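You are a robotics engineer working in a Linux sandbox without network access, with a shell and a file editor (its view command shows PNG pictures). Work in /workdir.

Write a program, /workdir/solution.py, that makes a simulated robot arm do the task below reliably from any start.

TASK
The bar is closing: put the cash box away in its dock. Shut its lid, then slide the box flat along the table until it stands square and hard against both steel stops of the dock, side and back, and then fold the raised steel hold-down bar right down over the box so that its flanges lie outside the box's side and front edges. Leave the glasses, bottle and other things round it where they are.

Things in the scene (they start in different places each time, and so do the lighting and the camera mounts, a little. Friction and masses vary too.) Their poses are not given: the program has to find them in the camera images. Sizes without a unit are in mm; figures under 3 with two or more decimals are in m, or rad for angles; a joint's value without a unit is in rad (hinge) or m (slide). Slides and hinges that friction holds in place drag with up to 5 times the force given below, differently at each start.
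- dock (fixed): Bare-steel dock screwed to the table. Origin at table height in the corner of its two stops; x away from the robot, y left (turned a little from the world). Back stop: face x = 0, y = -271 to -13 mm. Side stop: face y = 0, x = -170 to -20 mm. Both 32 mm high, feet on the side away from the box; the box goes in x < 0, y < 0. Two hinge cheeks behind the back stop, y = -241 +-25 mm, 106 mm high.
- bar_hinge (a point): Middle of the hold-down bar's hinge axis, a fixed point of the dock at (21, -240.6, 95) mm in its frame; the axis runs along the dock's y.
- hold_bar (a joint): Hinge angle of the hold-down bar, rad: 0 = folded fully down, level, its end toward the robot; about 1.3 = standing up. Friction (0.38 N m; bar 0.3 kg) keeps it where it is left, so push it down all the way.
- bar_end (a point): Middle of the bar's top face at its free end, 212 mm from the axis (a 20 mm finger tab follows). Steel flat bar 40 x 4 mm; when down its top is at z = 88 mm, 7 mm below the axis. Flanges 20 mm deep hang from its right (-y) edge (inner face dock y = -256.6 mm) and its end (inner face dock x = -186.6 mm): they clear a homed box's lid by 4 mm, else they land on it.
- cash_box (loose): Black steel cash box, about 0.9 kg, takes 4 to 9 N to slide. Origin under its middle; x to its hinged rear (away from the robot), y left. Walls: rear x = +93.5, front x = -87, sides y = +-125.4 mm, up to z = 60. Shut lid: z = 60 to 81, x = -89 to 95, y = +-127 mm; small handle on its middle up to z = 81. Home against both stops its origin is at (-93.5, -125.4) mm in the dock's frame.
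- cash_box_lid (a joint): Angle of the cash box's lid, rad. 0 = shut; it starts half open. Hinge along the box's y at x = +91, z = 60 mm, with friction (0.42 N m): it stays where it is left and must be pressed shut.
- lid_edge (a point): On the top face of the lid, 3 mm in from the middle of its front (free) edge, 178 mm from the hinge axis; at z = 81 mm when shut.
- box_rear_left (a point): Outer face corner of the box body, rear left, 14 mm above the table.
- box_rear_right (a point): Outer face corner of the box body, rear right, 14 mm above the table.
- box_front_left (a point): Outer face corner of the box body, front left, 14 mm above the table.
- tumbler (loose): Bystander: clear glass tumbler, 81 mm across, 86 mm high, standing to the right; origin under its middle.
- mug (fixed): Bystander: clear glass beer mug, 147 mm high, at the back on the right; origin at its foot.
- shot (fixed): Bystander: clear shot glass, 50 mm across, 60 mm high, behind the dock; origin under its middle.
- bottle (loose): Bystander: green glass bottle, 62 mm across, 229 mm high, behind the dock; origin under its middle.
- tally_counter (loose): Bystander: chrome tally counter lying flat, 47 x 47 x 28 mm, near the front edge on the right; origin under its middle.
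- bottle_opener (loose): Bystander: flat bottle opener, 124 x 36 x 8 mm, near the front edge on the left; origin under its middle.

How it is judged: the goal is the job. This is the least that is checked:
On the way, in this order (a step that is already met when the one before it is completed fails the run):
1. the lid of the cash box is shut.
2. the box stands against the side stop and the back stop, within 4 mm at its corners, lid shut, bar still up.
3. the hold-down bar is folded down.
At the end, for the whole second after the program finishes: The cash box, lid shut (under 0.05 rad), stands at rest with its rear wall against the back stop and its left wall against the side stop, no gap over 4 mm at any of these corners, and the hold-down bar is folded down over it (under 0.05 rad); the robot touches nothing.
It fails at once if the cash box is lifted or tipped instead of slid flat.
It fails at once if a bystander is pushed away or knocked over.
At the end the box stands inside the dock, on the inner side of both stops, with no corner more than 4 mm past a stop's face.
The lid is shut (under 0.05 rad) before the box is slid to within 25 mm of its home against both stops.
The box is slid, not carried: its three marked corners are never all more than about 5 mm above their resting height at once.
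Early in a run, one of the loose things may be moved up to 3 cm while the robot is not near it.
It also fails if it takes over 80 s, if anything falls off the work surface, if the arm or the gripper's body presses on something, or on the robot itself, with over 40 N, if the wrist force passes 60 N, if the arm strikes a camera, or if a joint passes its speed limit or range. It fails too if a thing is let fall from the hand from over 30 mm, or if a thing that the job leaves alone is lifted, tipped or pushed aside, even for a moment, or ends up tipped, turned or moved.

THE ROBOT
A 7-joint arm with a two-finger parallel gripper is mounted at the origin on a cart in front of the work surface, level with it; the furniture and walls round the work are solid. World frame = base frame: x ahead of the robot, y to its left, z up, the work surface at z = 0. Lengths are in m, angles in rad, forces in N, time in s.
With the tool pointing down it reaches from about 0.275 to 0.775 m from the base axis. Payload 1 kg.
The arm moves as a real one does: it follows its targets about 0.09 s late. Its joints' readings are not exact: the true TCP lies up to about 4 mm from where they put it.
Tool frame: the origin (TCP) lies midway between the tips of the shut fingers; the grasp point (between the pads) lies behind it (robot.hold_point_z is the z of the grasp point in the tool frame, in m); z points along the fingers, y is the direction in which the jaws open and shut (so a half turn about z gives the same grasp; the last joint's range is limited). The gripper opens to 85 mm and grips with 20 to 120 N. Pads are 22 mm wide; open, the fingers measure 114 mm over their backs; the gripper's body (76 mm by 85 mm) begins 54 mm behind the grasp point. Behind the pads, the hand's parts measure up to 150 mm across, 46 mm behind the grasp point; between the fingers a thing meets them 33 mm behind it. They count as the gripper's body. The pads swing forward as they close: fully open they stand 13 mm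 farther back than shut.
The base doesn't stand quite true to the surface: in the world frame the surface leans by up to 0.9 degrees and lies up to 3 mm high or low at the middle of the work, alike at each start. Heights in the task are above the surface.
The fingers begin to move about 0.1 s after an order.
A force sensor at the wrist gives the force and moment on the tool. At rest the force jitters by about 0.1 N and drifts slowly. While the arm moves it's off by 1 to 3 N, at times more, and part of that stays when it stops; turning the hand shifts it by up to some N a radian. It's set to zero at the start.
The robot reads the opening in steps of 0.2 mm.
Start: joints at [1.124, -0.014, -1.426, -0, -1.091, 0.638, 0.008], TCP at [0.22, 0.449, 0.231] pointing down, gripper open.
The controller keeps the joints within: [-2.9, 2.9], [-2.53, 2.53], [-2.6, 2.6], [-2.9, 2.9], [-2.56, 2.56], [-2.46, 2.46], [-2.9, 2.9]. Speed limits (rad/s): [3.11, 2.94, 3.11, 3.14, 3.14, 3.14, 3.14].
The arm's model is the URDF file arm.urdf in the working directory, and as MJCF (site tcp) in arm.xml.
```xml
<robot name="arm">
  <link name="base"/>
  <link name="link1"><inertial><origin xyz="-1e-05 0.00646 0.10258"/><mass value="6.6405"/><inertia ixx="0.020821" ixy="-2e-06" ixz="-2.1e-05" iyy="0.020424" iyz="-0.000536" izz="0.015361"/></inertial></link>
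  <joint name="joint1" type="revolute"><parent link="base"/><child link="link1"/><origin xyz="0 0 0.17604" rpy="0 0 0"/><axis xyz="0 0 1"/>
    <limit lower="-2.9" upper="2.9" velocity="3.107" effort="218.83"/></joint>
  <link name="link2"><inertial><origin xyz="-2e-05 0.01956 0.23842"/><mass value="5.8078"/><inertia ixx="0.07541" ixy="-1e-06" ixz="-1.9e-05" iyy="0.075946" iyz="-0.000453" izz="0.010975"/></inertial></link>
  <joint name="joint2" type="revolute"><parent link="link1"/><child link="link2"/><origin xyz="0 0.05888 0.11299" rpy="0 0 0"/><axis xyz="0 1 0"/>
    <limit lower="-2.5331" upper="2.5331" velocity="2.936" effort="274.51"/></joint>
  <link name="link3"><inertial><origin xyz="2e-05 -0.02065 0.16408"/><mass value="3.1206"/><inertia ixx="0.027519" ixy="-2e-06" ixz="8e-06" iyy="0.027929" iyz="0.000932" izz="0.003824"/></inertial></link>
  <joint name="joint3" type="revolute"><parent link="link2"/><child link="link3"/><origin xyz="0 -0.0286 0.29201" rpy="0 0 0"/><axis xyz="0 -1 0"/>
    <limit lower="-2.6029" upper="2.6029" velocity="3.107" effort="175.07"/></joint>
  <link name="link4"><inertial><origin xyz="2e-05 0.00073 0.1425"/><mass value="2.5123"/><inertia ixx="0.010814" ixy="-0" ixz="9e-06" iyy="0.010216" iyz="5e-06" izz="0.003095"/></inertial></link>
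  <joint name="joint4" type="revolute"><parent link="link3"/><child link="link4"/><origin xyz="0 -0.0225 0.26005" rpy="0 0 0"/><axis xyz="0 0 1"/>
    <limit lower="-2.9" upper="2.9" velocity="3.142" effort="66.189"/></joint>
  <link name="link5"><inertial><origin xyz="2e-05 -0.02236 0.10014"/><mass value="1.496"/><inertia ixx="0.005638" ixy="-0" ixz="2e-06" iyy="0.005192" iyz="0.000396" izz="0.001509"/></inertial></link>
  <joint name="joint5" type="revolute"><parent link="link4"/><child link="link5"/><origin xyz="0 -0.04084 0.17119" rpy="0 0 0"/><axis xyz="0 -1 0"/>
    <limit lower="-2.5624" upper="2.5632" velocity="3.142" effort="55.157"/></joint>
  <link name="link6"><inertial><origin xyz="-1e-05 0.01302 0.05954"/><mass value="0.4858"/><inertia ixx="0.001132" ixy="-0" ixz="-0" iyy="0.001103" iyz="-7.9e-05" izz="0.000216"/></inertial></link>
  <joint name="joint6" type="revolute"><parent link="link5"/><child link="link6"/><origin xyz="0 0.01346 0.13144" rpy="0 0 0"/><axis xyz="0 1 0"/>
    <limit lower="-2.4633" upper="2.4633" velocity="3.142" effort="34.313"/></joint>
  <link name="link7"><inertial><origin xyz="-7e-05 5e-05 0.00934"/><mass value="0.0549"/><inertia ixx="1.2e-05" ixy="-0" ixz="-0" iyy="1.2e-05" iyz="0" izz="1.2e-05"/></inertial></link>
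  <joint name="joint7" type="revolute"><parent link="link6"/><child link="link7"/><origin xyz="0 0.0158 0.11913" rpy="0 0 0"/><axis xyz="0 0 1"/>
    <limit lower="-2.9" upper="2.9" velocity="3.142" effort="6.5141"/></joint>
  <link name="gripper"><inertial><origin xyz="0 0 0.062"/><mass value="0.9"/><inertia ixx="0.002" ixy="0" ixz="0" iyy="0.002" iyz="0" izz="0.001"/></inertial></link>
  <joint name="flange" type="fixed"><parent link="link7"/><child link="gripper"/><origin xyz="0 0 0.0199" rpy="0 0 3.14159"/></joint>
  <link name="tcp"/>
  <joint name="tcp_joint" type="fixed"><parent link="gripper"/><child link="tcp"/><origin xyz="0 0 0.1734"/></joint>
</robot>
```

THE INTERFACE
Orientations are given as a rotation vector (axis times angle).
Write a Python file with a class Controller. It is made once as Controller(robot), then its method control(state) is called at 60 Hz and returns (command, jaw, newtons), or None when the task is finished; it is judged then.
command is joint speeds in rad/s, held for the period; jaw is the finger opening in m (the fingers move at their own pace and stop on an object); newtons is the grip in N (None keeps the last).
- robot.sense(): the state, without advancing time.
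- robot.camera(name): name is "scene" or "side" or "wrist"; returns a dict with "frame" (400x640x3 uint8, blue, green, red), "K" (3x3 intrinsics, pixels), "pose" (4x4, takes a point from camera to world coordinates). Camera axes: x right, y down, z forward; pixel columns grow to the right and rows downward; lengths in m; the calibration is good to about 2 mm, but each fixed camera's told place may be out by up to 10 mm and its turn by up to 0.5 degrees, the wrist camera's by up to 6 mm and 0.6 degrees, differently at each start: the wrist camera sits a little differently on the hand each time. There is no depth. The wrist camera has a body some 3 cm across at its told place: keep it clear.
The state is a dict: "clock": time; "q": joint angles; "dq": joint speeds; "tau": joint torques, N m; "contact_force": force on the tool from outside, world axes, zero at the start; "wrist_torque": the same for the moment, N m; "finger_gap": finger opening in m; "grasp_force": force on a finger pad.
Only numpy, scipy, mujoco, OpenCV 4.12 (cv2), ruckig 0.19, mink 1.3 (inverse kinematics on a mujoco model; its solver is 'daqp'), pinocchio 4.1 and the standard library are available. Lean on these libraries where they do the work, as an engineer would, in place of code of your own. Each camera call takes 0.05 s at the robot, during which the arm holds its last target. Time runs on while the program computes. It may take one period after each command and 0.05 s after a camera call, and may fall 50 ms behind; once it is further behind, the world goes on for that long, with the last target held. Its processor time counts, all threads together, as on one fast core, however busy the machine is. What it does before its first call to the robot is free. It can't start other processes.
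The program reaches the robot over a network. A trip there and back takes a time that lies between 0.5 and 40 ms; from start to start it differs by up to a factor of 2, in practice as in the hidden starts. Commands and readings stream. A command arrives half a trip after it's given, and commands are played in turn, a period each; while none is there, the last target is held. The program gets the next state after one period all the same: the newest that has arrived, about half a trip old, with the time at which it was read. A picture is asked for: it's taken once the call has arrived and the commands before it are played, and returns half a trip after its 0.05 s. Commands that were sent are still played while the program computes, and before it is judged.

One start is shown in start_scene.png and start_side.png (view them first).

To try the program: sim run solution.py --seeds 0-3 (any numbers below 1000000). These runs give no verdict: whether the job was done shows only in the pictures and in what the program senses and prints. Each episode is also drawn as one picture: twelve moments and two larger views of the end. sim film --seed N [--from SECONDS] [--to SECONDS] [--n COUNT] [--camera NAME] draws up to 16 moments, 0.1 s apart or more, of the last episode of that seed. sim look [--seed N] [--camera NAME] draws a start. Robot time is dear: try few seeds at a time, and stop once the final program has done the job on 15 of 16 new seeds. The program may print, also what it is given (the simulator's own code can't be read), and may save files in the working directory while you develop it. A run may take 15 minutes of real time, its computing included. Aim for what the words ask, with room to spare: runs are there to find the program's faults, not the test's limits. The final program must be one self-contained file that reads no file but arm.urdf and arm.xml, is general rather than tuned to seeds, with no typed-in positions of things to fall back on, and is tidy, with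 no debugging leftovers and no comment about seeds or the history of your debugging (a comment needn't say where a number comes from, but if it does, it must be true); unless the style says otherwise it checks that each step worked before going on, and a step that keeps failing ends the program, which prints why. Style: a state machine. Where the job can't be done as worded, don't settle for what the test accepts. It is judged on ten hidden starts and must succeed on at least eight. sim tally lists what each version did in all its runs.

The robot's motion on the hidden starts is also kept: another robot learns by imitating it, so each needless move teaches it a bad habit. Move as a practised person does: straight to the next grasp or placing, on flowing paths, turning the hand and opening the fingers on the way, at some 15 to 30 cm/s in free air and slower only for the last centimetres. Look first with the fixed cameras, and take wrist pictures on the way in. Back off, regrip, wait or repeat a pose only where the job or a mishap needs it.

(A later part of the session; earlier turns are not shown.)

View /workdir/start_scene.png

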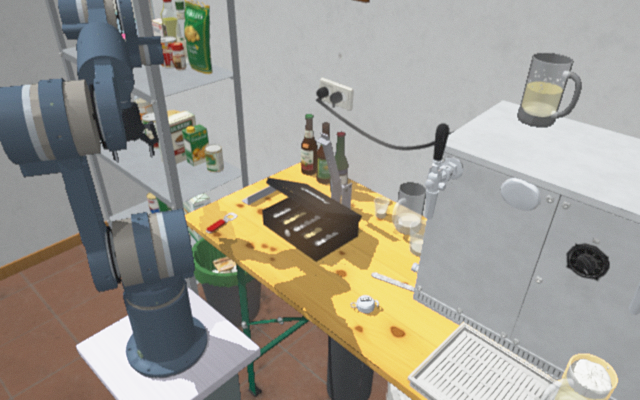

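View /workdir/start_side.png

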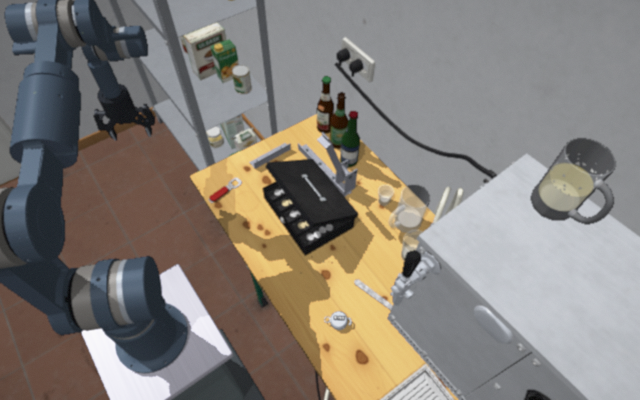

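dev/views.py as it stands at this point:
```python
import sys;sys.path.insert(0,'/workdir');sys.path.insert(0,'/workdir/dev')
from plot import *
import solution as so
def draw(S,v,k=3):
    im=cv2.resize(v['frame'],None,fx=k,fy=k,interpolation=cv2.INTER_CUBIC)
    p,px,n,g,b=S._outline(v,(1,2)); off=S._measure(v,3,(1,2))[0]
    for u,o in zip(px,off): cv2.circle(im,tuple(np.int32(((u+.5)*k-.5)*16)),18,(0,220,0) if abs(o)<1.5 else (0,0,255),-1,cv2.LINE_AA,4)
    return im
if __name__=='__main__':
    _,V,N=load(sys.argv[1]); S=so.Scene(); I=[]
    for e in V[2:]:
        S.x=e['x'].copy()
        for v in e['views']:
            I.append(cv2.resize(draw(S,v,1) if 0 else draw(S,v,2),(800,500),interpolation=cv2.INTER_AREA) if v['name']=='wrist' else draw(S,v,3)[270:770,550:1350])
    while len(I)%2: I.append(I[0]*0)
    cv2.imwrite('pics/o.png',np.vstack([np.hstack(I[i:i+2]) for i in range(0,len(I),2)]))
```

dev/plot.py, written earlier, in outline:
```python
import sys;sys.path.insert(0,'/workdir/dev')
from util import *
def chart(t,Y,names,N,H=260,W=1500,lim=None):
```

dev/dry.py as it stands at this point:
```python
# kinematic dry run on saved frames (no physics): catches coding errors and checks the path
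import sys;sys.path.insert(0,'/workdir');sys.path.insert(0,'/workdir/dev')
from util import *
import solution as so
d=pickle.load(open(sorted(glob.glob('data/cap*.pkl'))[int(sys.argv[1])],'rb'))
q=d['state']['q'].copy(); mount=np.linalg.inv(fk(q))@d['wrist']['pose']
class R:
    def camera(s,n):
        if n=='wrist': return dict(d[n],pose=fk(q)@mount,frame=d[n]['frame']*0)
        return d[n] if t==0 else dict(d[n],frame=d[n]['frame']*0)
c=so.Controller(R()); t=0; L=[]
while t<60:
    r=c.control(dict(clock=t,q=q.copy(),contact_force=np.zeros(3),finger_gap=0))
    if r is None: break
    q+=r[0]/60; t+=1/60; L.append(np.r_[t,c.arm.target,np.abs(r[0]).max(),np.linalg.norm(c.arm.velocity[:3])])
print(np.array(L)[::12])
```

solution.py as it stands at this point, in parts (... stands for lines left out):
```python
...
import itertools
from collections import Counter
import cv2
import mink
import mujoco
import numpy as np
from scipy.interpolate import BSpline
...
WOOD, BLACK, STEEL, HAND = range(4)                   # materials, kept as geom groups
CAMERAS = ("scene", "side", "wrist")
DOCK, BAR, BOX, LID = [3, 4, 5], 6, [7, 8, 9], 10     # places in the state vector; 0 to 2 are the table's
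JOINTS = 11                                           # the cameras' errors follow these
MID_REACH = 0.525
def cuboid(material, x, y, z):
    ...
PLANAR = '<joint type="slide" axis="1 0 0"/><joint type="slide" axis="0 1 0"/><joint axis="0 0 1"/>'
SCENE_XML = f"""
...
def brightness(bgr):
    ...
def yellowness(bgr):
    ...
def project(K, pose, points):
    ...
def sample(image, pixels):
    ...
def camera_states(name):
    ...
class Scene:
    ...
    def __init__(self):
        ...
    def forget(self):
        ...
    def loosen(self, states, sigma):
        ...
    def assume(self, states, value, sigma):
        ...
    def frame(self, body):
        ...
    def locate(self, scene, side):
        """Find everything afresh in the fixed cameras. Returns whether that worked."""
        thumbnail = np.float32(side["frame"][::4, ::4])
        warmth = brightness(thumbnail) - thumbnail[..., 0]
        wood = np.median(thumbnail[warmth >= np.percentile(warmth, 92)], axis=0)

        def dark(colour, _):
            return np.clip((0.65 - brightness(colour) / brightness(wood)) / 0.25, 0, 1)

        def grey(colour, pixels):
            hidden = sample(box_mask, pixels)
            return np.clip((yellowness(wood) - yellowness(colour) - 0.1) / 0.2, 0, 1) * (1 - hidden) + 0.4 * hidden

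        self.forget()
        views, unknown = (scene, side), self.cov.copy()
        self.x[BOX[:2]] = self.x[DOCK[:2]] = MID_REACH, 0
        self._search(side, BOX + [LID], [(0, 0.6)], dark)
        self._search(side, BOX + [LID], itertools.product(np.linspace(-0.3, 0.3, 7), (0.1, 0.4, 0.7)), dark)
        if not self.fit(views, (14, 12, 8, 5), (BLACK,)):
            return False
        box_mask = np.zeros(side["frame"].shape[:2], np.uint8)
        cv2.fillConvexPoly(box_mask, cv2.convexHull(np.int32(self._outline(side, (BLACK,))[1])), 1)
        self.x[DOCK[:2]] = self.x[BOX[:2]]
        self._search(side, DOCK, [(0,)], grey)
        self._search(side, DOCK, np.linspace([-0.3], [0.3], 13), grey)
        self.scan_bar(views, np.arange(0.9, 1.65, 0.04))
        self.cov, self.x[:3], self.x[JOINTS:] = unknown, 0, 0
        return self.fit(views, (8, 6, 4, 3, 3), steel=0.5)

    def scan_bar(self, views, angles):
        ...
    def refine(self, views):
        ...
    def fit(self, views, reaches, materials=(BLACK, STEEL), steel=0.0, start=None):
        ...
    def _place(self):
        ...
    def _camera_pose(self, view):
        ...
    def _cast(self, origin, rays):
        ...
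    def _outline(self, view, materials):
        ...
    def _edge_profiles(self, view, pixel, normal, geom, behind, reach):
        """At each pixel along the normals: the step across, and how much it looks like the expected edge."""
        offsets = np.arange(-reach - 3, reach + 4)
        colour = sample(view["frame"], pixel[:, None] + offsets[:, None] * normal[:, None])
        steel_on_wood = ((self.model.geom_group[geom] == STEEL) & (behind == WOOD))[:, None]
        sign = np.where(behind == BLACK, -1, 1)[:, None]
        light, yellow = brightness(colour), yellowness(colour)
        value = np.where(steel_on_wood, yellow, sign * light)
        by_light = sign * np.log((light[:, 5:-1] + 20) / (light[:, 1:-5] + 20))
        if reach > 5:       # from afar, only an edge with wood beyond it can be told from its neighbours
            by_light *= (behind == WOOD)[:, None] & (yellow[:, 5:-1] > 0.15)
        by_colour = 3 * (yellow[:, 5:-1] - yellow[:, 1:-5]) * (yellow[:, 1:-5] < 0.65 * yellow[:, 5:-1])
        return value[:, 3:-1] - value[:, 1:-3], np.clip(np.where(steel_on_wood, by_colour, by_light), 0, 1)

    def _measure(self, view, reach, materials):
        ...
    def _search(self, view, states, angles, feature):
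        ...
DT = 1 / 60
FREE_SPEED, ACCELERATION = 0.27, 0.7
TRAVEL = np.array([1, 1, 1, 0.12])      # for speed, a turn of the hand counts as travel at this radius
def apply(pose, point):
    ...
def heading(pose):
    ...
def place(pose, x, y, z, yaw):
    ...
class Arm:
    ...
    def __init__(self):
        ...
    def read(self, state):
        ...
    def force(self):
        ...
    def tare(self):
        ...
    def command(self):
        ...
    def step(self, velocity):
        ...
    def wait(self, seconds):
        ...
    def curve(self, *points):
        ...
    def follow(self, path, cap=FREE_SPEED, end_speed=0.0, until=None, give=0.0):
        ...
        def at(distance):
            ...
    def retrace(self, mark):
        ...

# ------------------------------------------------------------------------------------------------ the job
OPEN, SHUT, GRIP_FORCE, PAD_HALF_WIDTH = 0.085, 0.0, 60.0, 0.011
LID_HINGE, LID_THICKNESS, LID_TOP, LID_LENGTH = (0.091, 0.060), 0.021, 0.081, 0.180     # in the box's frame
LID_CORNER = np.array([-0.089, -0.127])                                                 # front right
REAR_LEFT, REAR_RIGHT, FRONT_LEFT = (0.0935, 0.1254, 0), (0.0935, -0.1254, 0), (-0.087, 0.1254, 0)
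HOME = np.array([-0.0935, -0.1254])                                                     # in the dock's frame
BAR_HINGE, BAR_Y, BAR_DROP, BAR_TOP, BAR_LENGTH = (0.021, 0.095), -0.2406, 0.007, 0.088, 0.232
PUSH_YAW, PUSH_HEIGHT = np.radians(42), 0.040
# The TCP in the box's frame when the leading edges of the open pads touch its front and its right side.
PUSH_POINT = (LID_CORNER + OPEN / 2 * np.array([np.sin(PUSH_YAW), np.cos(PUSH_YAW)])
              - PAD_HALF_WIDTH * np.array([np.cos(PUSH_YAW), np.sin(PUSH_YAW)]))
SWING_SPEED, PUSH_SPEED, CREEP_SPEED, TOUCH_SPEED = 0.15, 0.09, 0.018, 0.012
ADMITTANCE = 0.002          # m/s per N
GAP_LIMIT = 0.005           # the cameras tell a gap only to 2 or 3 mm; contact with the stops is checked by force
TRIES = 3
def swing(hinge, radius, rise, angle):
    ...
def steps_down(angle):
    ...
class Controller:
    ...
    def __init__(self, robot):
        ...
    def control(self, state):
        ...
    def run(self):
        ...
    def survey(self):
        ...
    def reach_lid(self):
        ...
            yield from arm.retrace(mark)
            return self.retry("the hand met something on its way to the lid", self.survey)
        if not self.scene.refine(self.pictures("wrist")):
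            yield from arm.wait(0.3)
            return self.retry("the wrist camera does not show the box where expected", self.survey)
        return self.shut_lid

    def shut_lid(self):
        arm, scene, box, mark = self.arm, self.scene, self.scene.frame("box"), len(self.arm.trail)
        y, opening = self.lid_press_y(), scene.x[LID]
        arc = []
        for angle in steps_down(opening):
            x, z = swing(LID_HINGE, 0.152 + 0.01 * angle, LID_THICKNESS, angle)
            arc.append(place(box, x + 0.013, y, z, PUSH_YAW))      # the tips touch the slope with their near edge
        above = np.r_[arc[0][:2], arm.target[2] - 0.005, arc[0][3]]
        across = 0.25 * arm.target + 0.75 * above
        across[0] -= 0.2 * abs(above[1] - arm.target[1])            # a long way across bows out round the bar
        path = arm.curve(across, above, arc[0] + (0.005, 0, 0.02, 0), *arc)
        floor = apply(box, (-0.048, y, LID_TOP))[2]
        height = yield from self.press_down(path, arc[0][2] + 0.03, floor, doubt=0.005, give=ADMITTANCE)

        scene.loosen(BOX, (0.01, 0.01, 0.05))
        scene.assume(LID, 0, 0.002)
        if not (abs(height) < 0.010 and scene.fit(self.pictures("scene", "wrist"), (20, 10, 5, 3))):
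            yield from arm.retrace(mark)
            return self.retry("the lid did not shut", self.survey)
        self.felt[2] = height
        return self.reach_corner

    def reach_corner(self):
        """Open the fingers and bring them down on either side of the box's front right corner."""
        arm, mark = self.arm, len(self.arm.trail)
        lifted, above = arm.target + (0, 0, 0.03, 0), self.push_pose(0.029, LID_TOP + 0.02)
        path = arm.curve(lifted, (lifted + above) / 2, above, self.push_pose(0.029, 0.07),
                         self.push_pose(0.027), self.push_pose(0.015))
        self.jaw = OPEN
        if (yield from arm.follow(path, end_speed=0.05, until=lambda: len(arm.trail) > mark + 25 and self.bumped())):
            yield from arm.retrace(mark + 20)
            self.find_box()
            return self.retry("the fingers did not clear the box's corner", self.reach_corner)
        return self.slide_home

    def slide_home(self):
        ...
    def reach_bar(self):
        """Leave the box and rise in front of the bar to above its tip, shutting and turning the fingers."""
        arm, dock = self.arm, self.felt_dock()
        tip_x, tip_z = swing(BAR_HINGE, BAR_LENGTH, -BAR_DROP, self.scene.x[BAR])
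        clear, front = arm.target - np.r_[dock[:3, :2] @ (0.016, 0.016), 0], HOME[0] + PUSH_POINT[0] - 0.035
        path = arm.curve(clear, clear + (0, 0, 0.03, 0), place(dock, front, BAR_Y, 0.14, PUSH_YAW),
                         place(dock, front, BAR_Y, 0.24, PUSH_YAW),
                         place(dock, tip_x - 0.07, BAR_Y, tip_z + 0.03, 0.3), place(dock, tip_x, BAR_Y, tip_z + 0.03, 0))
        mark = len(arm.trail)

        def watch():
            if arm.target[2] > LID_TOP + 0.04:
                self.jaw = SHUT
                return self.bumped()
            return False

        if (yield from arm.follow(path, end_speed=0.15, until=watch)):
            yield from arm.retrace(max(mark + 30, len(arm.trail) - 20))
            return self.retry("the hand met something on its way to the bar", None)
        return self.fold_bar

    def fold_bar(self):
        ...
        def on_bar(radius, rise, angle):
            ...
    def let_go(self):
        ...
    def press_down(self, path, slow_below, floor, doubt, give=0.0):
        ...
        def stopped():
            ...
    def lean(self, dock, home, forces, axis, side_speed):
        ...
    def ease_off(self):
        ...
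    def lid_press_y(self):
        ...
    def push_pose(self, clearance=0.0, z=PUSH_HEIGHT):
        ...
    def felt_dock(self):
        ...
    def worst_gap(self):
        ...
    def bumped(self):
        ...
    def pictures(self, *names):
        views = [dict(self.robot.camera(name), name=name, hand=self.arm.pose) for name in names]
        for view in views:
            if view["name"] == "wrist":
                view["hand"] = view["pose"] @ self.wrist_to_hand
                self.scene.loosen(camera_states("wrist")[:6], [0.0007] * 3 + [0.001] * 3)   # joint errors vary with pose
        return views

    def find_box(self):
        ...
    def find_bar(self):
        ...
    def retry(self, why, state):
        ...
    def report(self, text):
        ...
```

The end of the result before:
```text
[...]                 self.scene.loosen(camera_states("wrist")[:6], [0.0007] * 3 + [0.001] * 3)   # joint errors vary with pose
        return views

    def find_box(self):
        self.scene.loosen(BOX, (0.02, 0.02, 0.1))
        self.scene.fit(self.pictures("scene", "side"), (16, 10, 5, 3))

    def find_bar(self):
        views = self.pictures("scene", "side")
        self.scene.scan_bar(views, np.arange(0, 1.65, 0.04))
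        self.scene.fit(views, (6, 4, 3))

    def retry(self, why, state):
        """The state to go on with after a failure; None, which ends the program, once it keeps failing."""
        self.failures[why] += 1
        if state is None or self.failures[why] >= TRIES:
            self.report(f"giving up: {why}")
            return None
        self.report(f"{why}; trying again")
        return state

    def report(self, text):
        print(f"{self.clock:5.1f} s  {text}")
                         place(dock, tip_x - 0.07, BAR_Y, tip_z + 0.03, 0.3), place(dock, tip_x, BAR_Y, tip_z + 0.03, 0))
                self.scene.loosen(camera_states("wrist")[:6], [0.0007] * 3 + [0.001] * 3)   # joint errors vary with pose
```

```bash
cd /workdir; python - <<'E'
s=open('solution.py').read()
def rep(a,b,n=1):
    global s
    assert s.count(a)==n,(a,s.count(a)); s=s.replace(a,b)
rep("BAR_DROP, BAR_TOP, BAR_LENGTH = (0.021, 0.095), -0.2406, 0.007, 0.088, 0.232","BAR_DROP, BAR_LENGTH = (0.021, 0.095), -0.2406, 0.007, 0.232")
rep('''                         place(dock, front, BAR_Y, 0.24, PUSH_YAW),
                         place(dock, tip_x - 0.07, BAR_Y, tip_z + 0.03, 0.3), place(dock, tip_x, BAR_Y, tip_z + 0.03, 0))
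''','''                         place(dock, front, BAR_Y, 0.24, PUSH_YAW),
                         place(dock, tip_x - 0.07, BAR_Y, tip_z + 0.03, 0.3),
                         place(dock, tip_x, BAR_Y, tip_z + 0.03, 0))
''')
rep("PUSH_POINT[0] - 0.035","PUSH_POINT[0] - 0.04")
rep('''                self.scene.loosen(camera_states("wrist")[:6], [0.0007] * 3 + [0.001] * 3)   # joint errors vary with pose
''','''                # The errors in the joint readings put this camera out a little differently in each pose.
                self.scene.loosen(camera_states("wrist")[:6], [0.0007] * 3 + [0.001] * 3)
''')
rep('''    def shut_lid(self):
''','''    def shut_lid(self):
        """Press the lid down along its arc, giving way sideways so that the box stays put."""
''')
rep("abs(height) < 0.010","abs(height) < 0.012")
rep("(8, 6, 4, 3, 3), steel=0.5)","(8, 6, 4, 3, 3), steel=0.4)")
rep('''        if (yield from arm.follow(path, end_speed=0.05, until=lambda: len(arm.trail) > mark + 25 and self.bumped())):
''','''
        def blocked():      # the force on the lid takes a moment to fade
            return len(arm.trail) > mark + 25 and self.bumped()

        if (yield from arm.follow(path, end_speed=0.05, until=blocked)):
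''')
open('solution.py','w').write(s)
E
sim run solution.py --seeds 100-103
```

```text
seed 100: ran (17.02 s, 0.12 s of it while the program computed)
  peaks (forces smoothed over 0.04 s; joint_speed as a share of its limit): {'wrist_N': 28.23, 'joint_speed': 0.3}
  printed:
      0.0 s  survey
      0.0 s  reach_lid
      1.9 s  shut_lid
      4.8 s  reach_corner
      6.0 s  slide_home
      9.9 s  reach_bar
     11.8 s  fold_bar
     15.0 s  let_go
     15.6 s  done: bar at -0.000 rad, box within 2.4 mm of its stops
seed 101: ran (16.34 s, 0.07 s of it while the program computed)
  peaks (forces smoothed over 0.04 s; joint_speed as a share of its limit): {'wrist_N': 29.28, 'joint_speed': 0.32}
  printed:
      0.0 s  survey
      0.0 s  reach_lid
      1.9 s  shut_lid
      4.3 s  reach_corner
      6.0 s  slide_home
      9.2 s  reach_bar
     11.1 s  fold_bar
     14.3 s  let_go
     14.9 s  done: bar at -0.001 rad, box within 2.3 mm of its stops
seed 102: ran (16.93 s, 0.11 s of it while the program computed)
  peaks (forces smoothed over 0.04 s; joint_speed as a share of its limit): {'wrist_N': 28.99, 'joint_speed': 0.3}
  printed:
      0.0 s  survey
      0.0 s  reach_lid
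      1.9 s  shut_lid
      4.8 s  reach_corner
      6.0 s  slide_home
      9.8 s  reach_bar
     11.8 s  fold_bar
     14.9 s  let_go
     15.5 s  done: bar at 0.003 rad, box within 1.2 mm of its stops
seed 103: ran (18.09 s, 0.14 s of it while the program computed)
  peaks (forces smoothed over 0.04 s; joint_speed as a share of its limit): {'wrist_N': 28.05, 'joint_speed': 0.32}
  printed:
      0.0 s  survey
      0.0 s  reach_lid
      2.2 s  shut_lid
      5.0 s  reach_corner
      6.4 s  slide_home
     10.9 s  reach_bar
     12.8 s  fold_bar
     16.0 s  let_go
     16.7 s  done: bar at -0.005 rad, box within 2.9 mm of its stops
seed 100 drawn, picture: /workdir/pics/film_30_100.png
seed 101 drawn, picture: /workdir/pics/film_30_101.png
seed 102 drawn, picture: /workdir/pics/film_30_102.png
seed 103 drawn, picture: /workdir/pics/film_30_103.png
4 run
```

View /workdir/pics/film_30_103.png

```bash
cd /workdir; sim film --seed 103 --from 11 --to 14 --n 12 --camera wrist; sim film --seed 103 --from 2.2 --to 11 --n 16 --camera side
```

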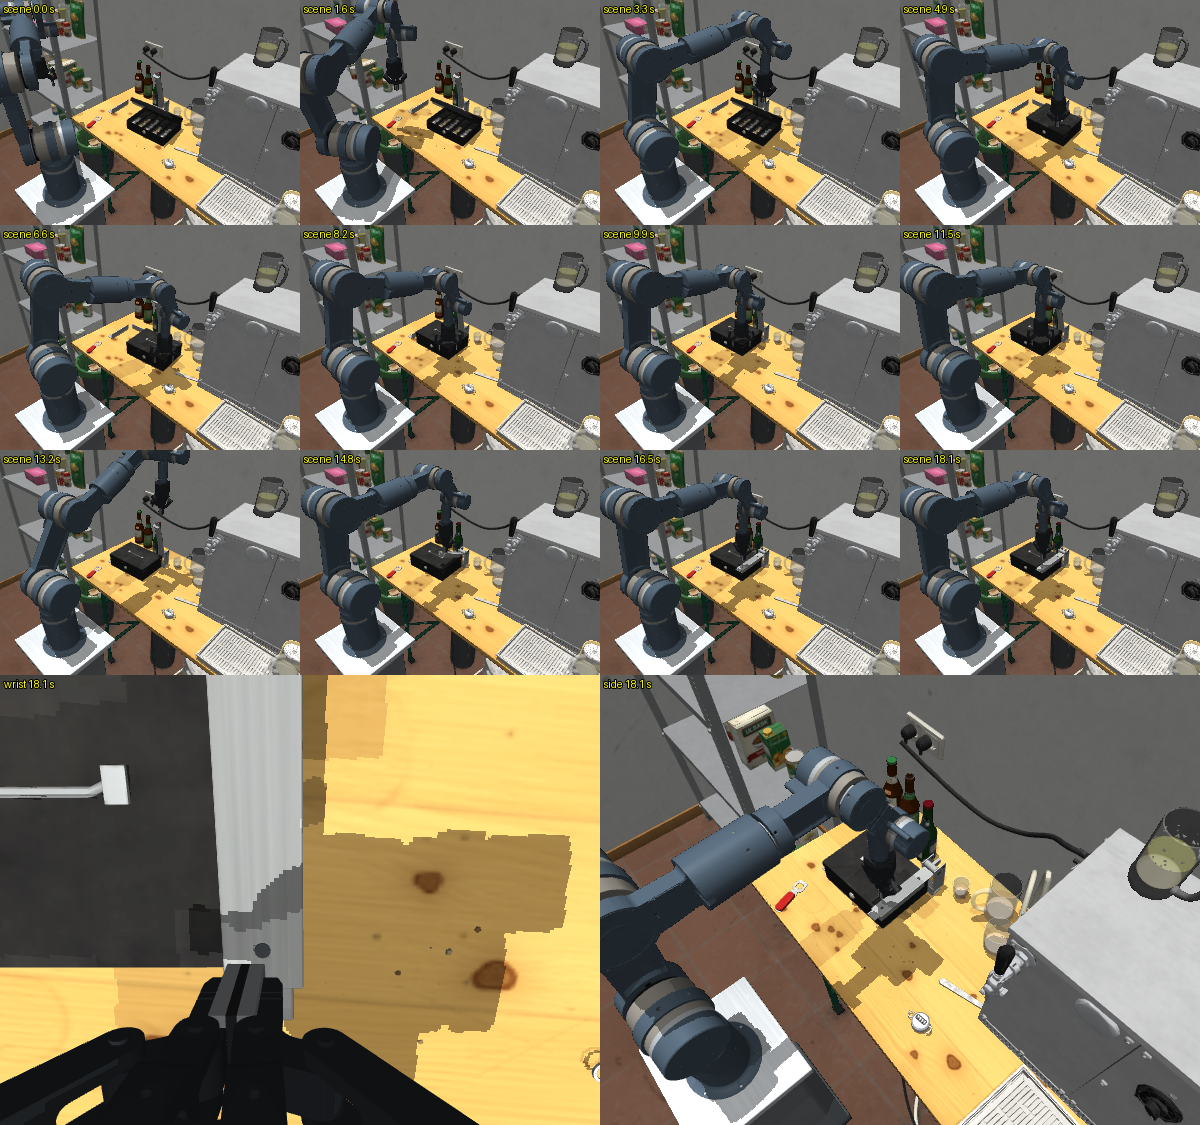

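```text
picture: /workdir/pics/part_0_103.png
picture: /workdir/pics/part_1_103.png
```

View /workdir/pics/part_0_103.png

View /workdir/pics/part_1_103.png

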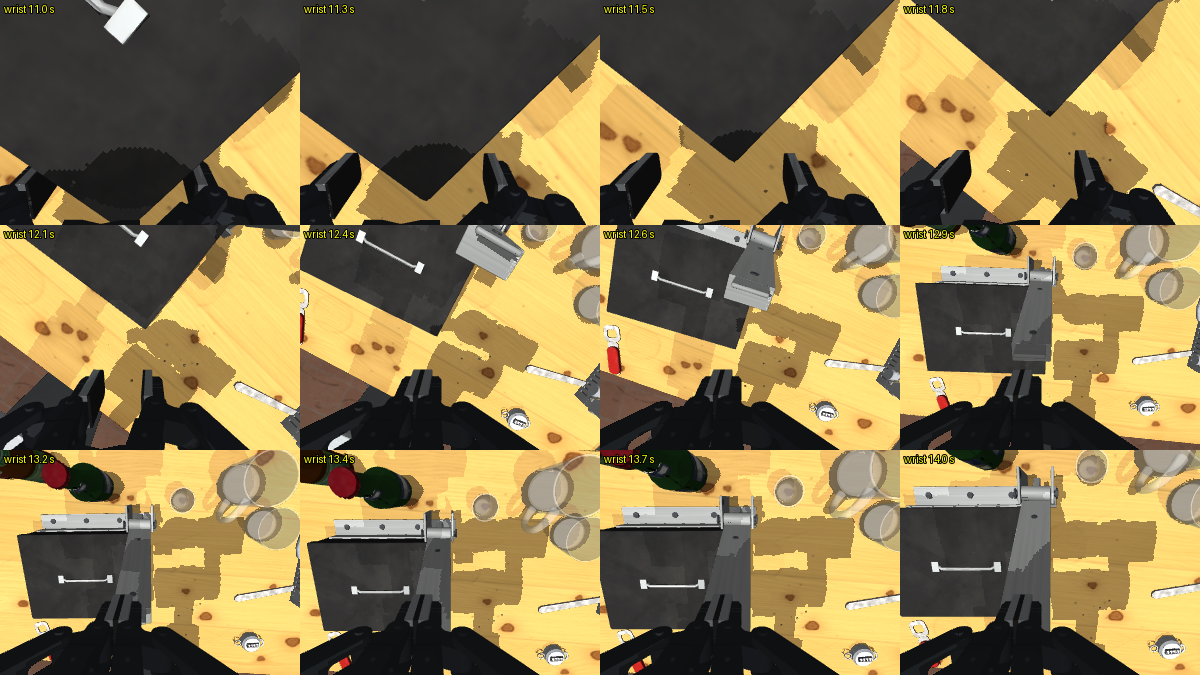

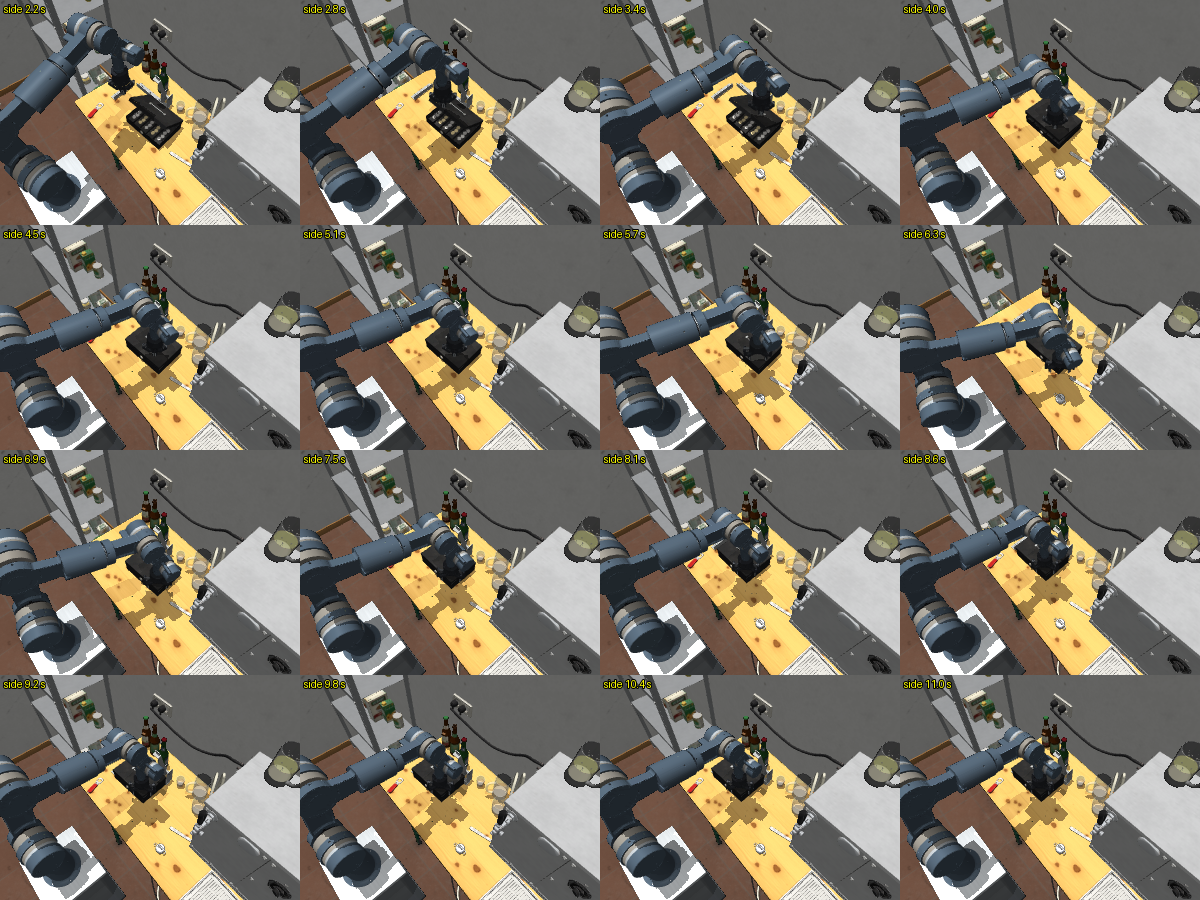

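```bash
cd /workdir; sim run solution.py --seeds 104-109 | grep -vE "s  (survey|reach_|shut_lid|slide_home|fold_bar|let_go)|printed|drawn"
```

```text
seed 104: ran (16.99 s, 0.11 s of it while the program computed)
  peaks (forces smoothed over 0.04 s; joint_speed as a share of its limit): {'wrist_N': 28.6, 'joint_speed': 0.32}
     15.6 s  done: bar at 0.005 rad, box within 1.5 mm of its stops
seed 105: ran (17.47 s, 0.12 s of it while the program computed)
  peaks (forces smoothed over 0.04 s; joint_speed as a share of its limit): {'wrist_N': 29.34, 'joint_speed': 0.31}
     16.1 s  done: bar at 0.001 rad, box within 4.4 mm of its stops
seed 106: ran (17.52 s, 0.13 s of it while the program computed)
  peaks (forces smoothed over 0.04 s; joint_speed as a share of its limit): {'wrist_N': 28.37, 'joint_speed': 0.31}
     16.1 s  done: bar at 0.005 rad, box within 2.0 mm of its stops
seed 107: ran (17.63 s, 0.12 s of it while the program computed)
  peaks (forces smoothed over 0.04 s; joint_speed as a share of its limit): {'wrist_N': 29.89, 'joint_speed': 0.34}
     16.2 s  done: bar at -0.003 rad, box within 2.4 mm of its stops
seed 108: ran (17.77 s, 0.12 s of it while the program computed)
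  peaks (forces smoothed over 0.04 s; joint_speed as a share of its limit): {'wrist_N': 29.16, 'joint_speed': 0.32}
     16.4 s  done: bar at 0.006 rad, box within 2.1 mm of its stops
seed 109: ran (17.58 s, 0.1 s of it while the program computed)
  peaks (forces smoothed over 0.04 s; joint_speed as a share of its limit): {'wrist_N': 29.05, 'joint_speed': 0.33}
     16.2 s  done: bar at 0.001 rad, box within 2.4 mm of its stops
6 run
```

```bash
cd /workdir; cat > dev/inspect_tail.py <<'E'


# ---- close inspection after the job
_T = Controller
class Controller(_T):
    def let_go(s):
        r=yield from super().let_go()
        arm,dock=s.arm,s.felt_dock(); W=[]
        for p in ((-0.13,0.07,0.13),(-0.04,0.06,0.19),(-0.05,-0.08,0.19)):
            yield from arm.follow(arm.curve(place(dock,*p,0))); yield from arm.wait(0.3)
            W+=s.pictures('wrist')
        S=s.scene; S.assume(BOX,S.x[BOX].copy(),(.02,.02,.1)); S.assume(DOCK,S.x[DOCK].copy(),(.02,.02,.1)); S.fit(W,(12,8,5,3,3))
        print('        close-up worst gap %.1f'%(1e3*s.worst_gap()))
        return r
E
cat solution.py dev/tail.py dev/inspect_tail.py > dev/inspect_run.py; sim run dev/inspect_run.py --seeds 105; export OMP_NUM_THREADS=1; f=$(ls data/run_*|tail -1); python dev/views.py $f; cat > dev/v4.py <<'E'
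from views import *
_,V,N=load(sys.argv[1]); S=so.Scene(); S.x=V[-1]['x']; W=V[-1]['views']
I=[cv2.resize(draw(S,w,3),(960,600),interpolation=cv2.INTER_AREA) for w in W]
S.x=V[3]['x']; I.append(cv2.resize(draw(S,V[3]['views'][0],3),(960,600),interpolation=cv2.INTER_AREA))
cv2.imwrite('pics/o2.png',np.vstack([np.hstack(I[:2]),np.hstack(I[2:])]))
E
python dev/v4.py $f
```

View /workdir/pics/o2.png

```text
seed 105: ran (21.83 s, 0.12 s of it while the program computed)
  peaks (forces smoothed over 0.04 s; joint_speed as a share of its limit): {'wrist_N': 29.34, 'joint_speed': 0.33}
  printed:
            fit scsi True 24ms [0.99 0.85] dock [0.699 0.349 0.012 1.274] box [0.565 0.067 0.009 0.637] gap [ 44.3 154.9] -0.003
            fit wr True 7ms [1.   0.71] dock [0.699 0.342 0.01  1.277] box [0.568 0.061 0.018 0.637] gap [ 40.2 154. ] 0.008
            4.7 press height 3.2 mm [-2.6  0.5 16.3]
            fit scwr True 15ms [0.99 0.87] dock [0.699 0.342 0.009 1.278] box [0.566 0.061 0.03  0.   ] gap [ 42.1 153.9] 0.021
            7.7 lean True [ 6.5 48.8] [-10.4  -6.7   6. ]
            9.6 lean True [ 6.1 -2.5] [ -5.5 -24.2   4.8]
            9.9 lean True [ 6. -2.] [-18.8 -11.   12.3]
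            fit scsi True 20ms [0.91 0.67] dock [0.699 0.342 0.009 1.277] box [0.603 0.213 0.005 0.   ] gap [3.2 2.4] -0.003
            15.4 press height -0.6 mm [-4.  -4.1 19.4]
            fit scsi True 20ms [0.94 0.71] dock [0.699 0.342 0.007 0.001] box [0.603 0.213 0.001 0.   ] gap [3.7 2.4] -0.006
     16.1 s  done: bar at 0.001 rad, box within 4.4 mm of its stops
            fit wrwrwr True 27ms [0.85 0.94] dock [0.697 0.338 0.    0.005] box [ 0.604  0.211  0.012 -0.   ] gap [-0.6  2. ] 0.012
            close-up worst gap 3.1
            log data/run_1799224629529767483.pkl
seed 105 drawn, picture: /workdir/pics/film_37_105.png
1 run
```

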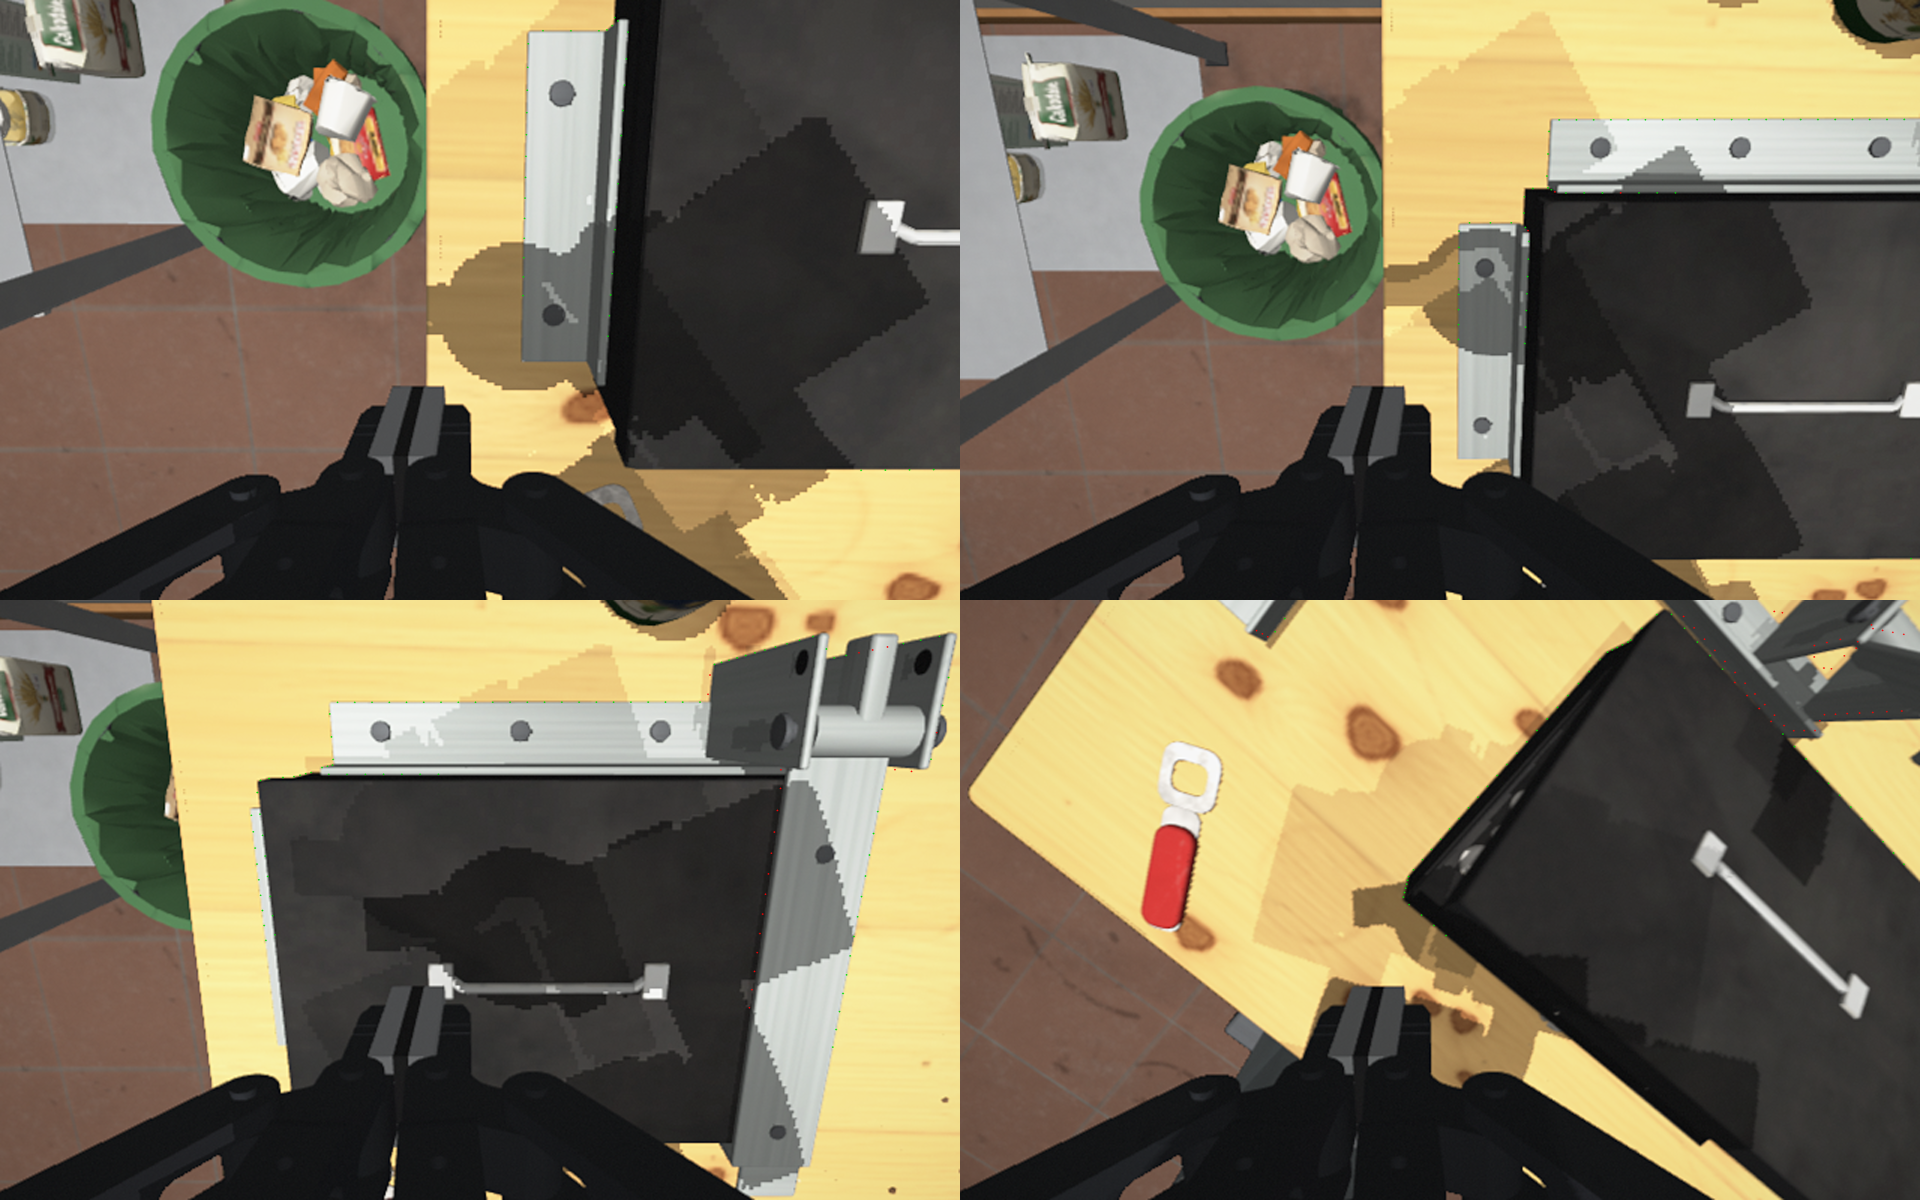

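```bash
cd /workdir; export OMP_NUM_THREADS=1; cat > dev/v5.py <<'E'
from views import *
_,V,N=load(sorted(glob.glob('data/run_*'))[-1]); S=so.Scene(); W=V[-1]['views']
def gaps():
    T=np.linalg.inv(S.frame('dock'))@S.frame('box'); return [round(-1e3*so.apply(T,c)[a],1) for c,a in ((so.REAR_LEFT,0),(so.REAR_RIGHT,0),(so.REAR_LEFT,1),(so.FRONT_LEFT,1))]
for w in W:
    S.forget(); S.x[:11]=V[-1]['x'][:11]; S.x[so.camera_states('wrist')]=V[-1]['x'][so.camera_states('wrist')]; S.assume(so.LID,0,.001); S.assume(so.BAR,0,.005)
    for i in range(3):
        c=S.cov.copy(); ok=S.fit([w],(12,8,5,3,3)); S.cov=c
    print(ok,S.support,np.array(gaps()),S.x[3:11],S.x[-8:])
w=W[1]['frame']; a=cv2.resize(w[95:215,345:505],None,fx=6,fy=6,interpolation=cv2.INTER_CUBIC)
S.x=V[3]['x']; b=draw(S,V[3]['views'][0],6)[:720,-1080:]
cv2.imwrite('pics/o2.png',np.hstack([a,b]))
E
python dev/v5.py
```

View /workdir/pics/o2.png

```text
False [0.3 0.9] [ 0.9 -2.1  0.9  3.1] [0.6967 0.3383 0.0002 0.     0.6038 0.2109 0.0124 0.    ] [-0.0008 -0.0007  0.0014  0.0003 -0.0025  0.0082 -0.1093  0.0467]
False [0.2 1. ] [ 0.9 -2.1  0.9  3.1] [0.6967 0.3383 0.0002 0.     0.6038 0.2109 0.0124 0.    ] [-0.0008 -0.0007  0.0014  0.0003 -0.0025  0.0082 -0.1093  0.0467]
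False [0.4 0.9] [ 0.9 -2.1  0.9  3.1] [0.6967 0.3383 0.0002 0.     0.6038 0.2109 0.0124 0.    ] [-0.0008 -0.0007  0.0014  0.0003 -0.0025  0.0082 -0.1093  0.0467]
```

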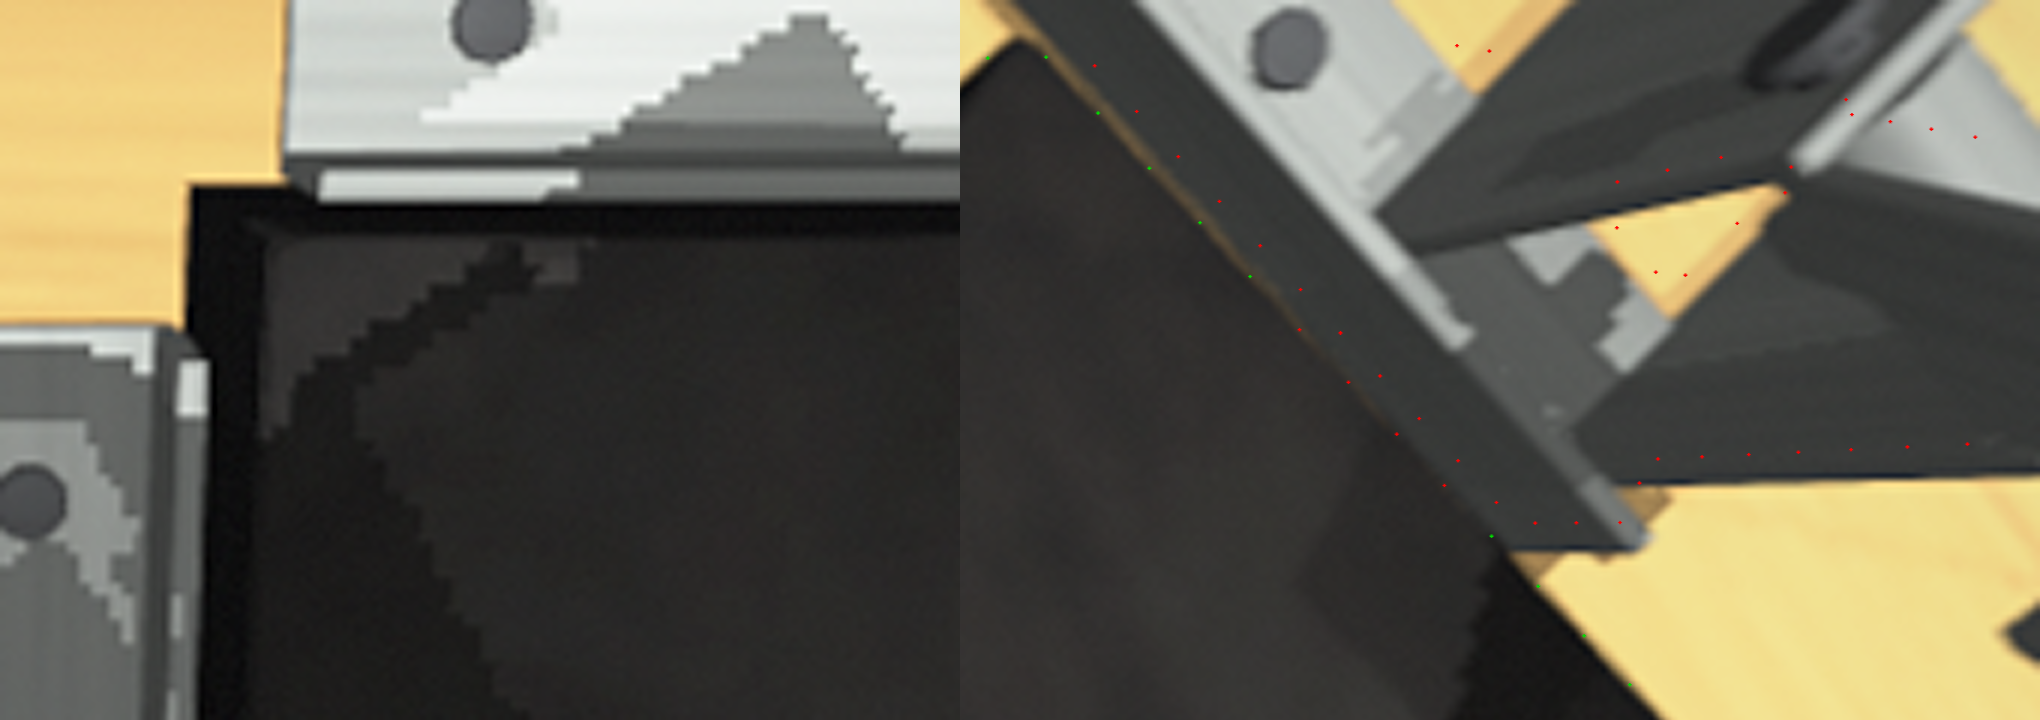

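```bash
cd /workdir; export OMP_NUM_THREADS=1 OPENBLAS_NUM_THREADS=1; cat > dev/bias.py <<'E'
import sys,types;sys.path.insert(0,'/workdir/dev')
from plot import *
src=open('/workdir/solution.py').read()
logs=[load(f)[1] for f in sorted(glob.glob('data/run_*'))[5:]]
def test(name,*reps):
    s=src
    for a,b in reps: assert a in s,a; s=s.replace(a,b)
    so=types.ModuleType('so'); exec(s,so.__dict__); rows=[]
    for V in logs:
        c=so.Controller(None); S=c.scene; seen=set(); stage=0; row=[]
        def g(): rel=np.linalg.inv(S.frame('dock'))@S.frame('box'); return 1e3*(so.HOME-rel[:2,3])
        for e in V:
            v=e['views']; R=e['reaches']
            if id(v[0]) in seen: continue
            seen.add(id(v[0]))
            if any(w['name']=='wrist' for w in v): S.loosen(so.camera_states('wrist')[:6],[0.0007]*3+[0.001]*3)
            if stage==0: S.locate(*v); stage=1; g0=g(); continue
            if len(v)==1: S.refine(v); d=g0-g(); sup=S.support[1]; continue
            if R==(20,10,5,3): S.loosen(so.BOX,(.01,.01,.05)); S.assume(so.LID,0,.002); S.fit(v,R)
            if R==(12,6,4,3): S.assume(so.BOX,e['x0'][so.BOX],(.02,.02,.1)); S.fit(v,R); row=[*d,sup,*g(),c.worst_gap()*1e3]
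            if R==(8,5,3,3): S.assume(so.BAR,0,.2); S.loosen(so.BOX,(.005,.005,.02)); S.fit(v,R); row.append(c.worst_gap()*1e3)
        rows.append(row)
    print(name); print(np.round(rows,1))
L='value = np.where(steel_on_wood, yellow, sign * light)'
test('now')
test('chroma',(L,'value = np.where(steel_on_wood, light - colour[..., 0], sign * light)'))
test('linear',(L,'lin=(colour/255)**2.2*255; value = np.where(steel_on_wood, brightness(lin) - lin[..., 0], sign * brightness(lin))'))
E
python dev/bias.py
```

```text
now
[[ 0.6  0.1  0.9  0.8  1.3  1.3  1.2]
 [ 0.1  0.8  0.9  1.3  1.4  1.5  1.7]
 [-0.3 -1.1  1.  -0.2  0.2  0.6  0.7]
 [ 0.3  1.5  0.9  0.6  2.   2.1  1.8]
 [ 3.7  1.4  0.9  2.3  2.1  2.9  2.9]
 [ 4.1  0.9  0.7  3.2  2.4  3.6  4.4]]
chroma
[[-0.2 -0.7  0.9  0.6  0.7  0.8  1. ]
 [-0.1  0.1  0.9  1.1  0.9  1.3  1.5]
 [ 0.1 -1.8  1.  -0.1 -0.2  0.6  0.9]
 [-0.2  0.7  0.9  0.5  1.3  1.4  1.2]
 [ 2.6  0.4  0.9  1.8  1.   2.3  2.4]
 [ 2.9  0.1  0.7  2.9  1.2  3.5  4.2]]
linear
[[-0.8 -1.9  1.   0.8  0.4  1.3  1.1]
 [-0.3 -1.1  0.9  1.1  0.2  1.3  1.4]
 [-0.2 -2.5  1.   0.3 -0.5  0.9  1.3]
 [-0.9 -0.1  0.9  0.6  0.8  1.   1.6]
 [ 1.1 -0.7  1.   1.6  0.3  2.1  2.3]
 [ 1.1 -1.3  0.8  2.5  0.3  2.8  5.2]]
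```

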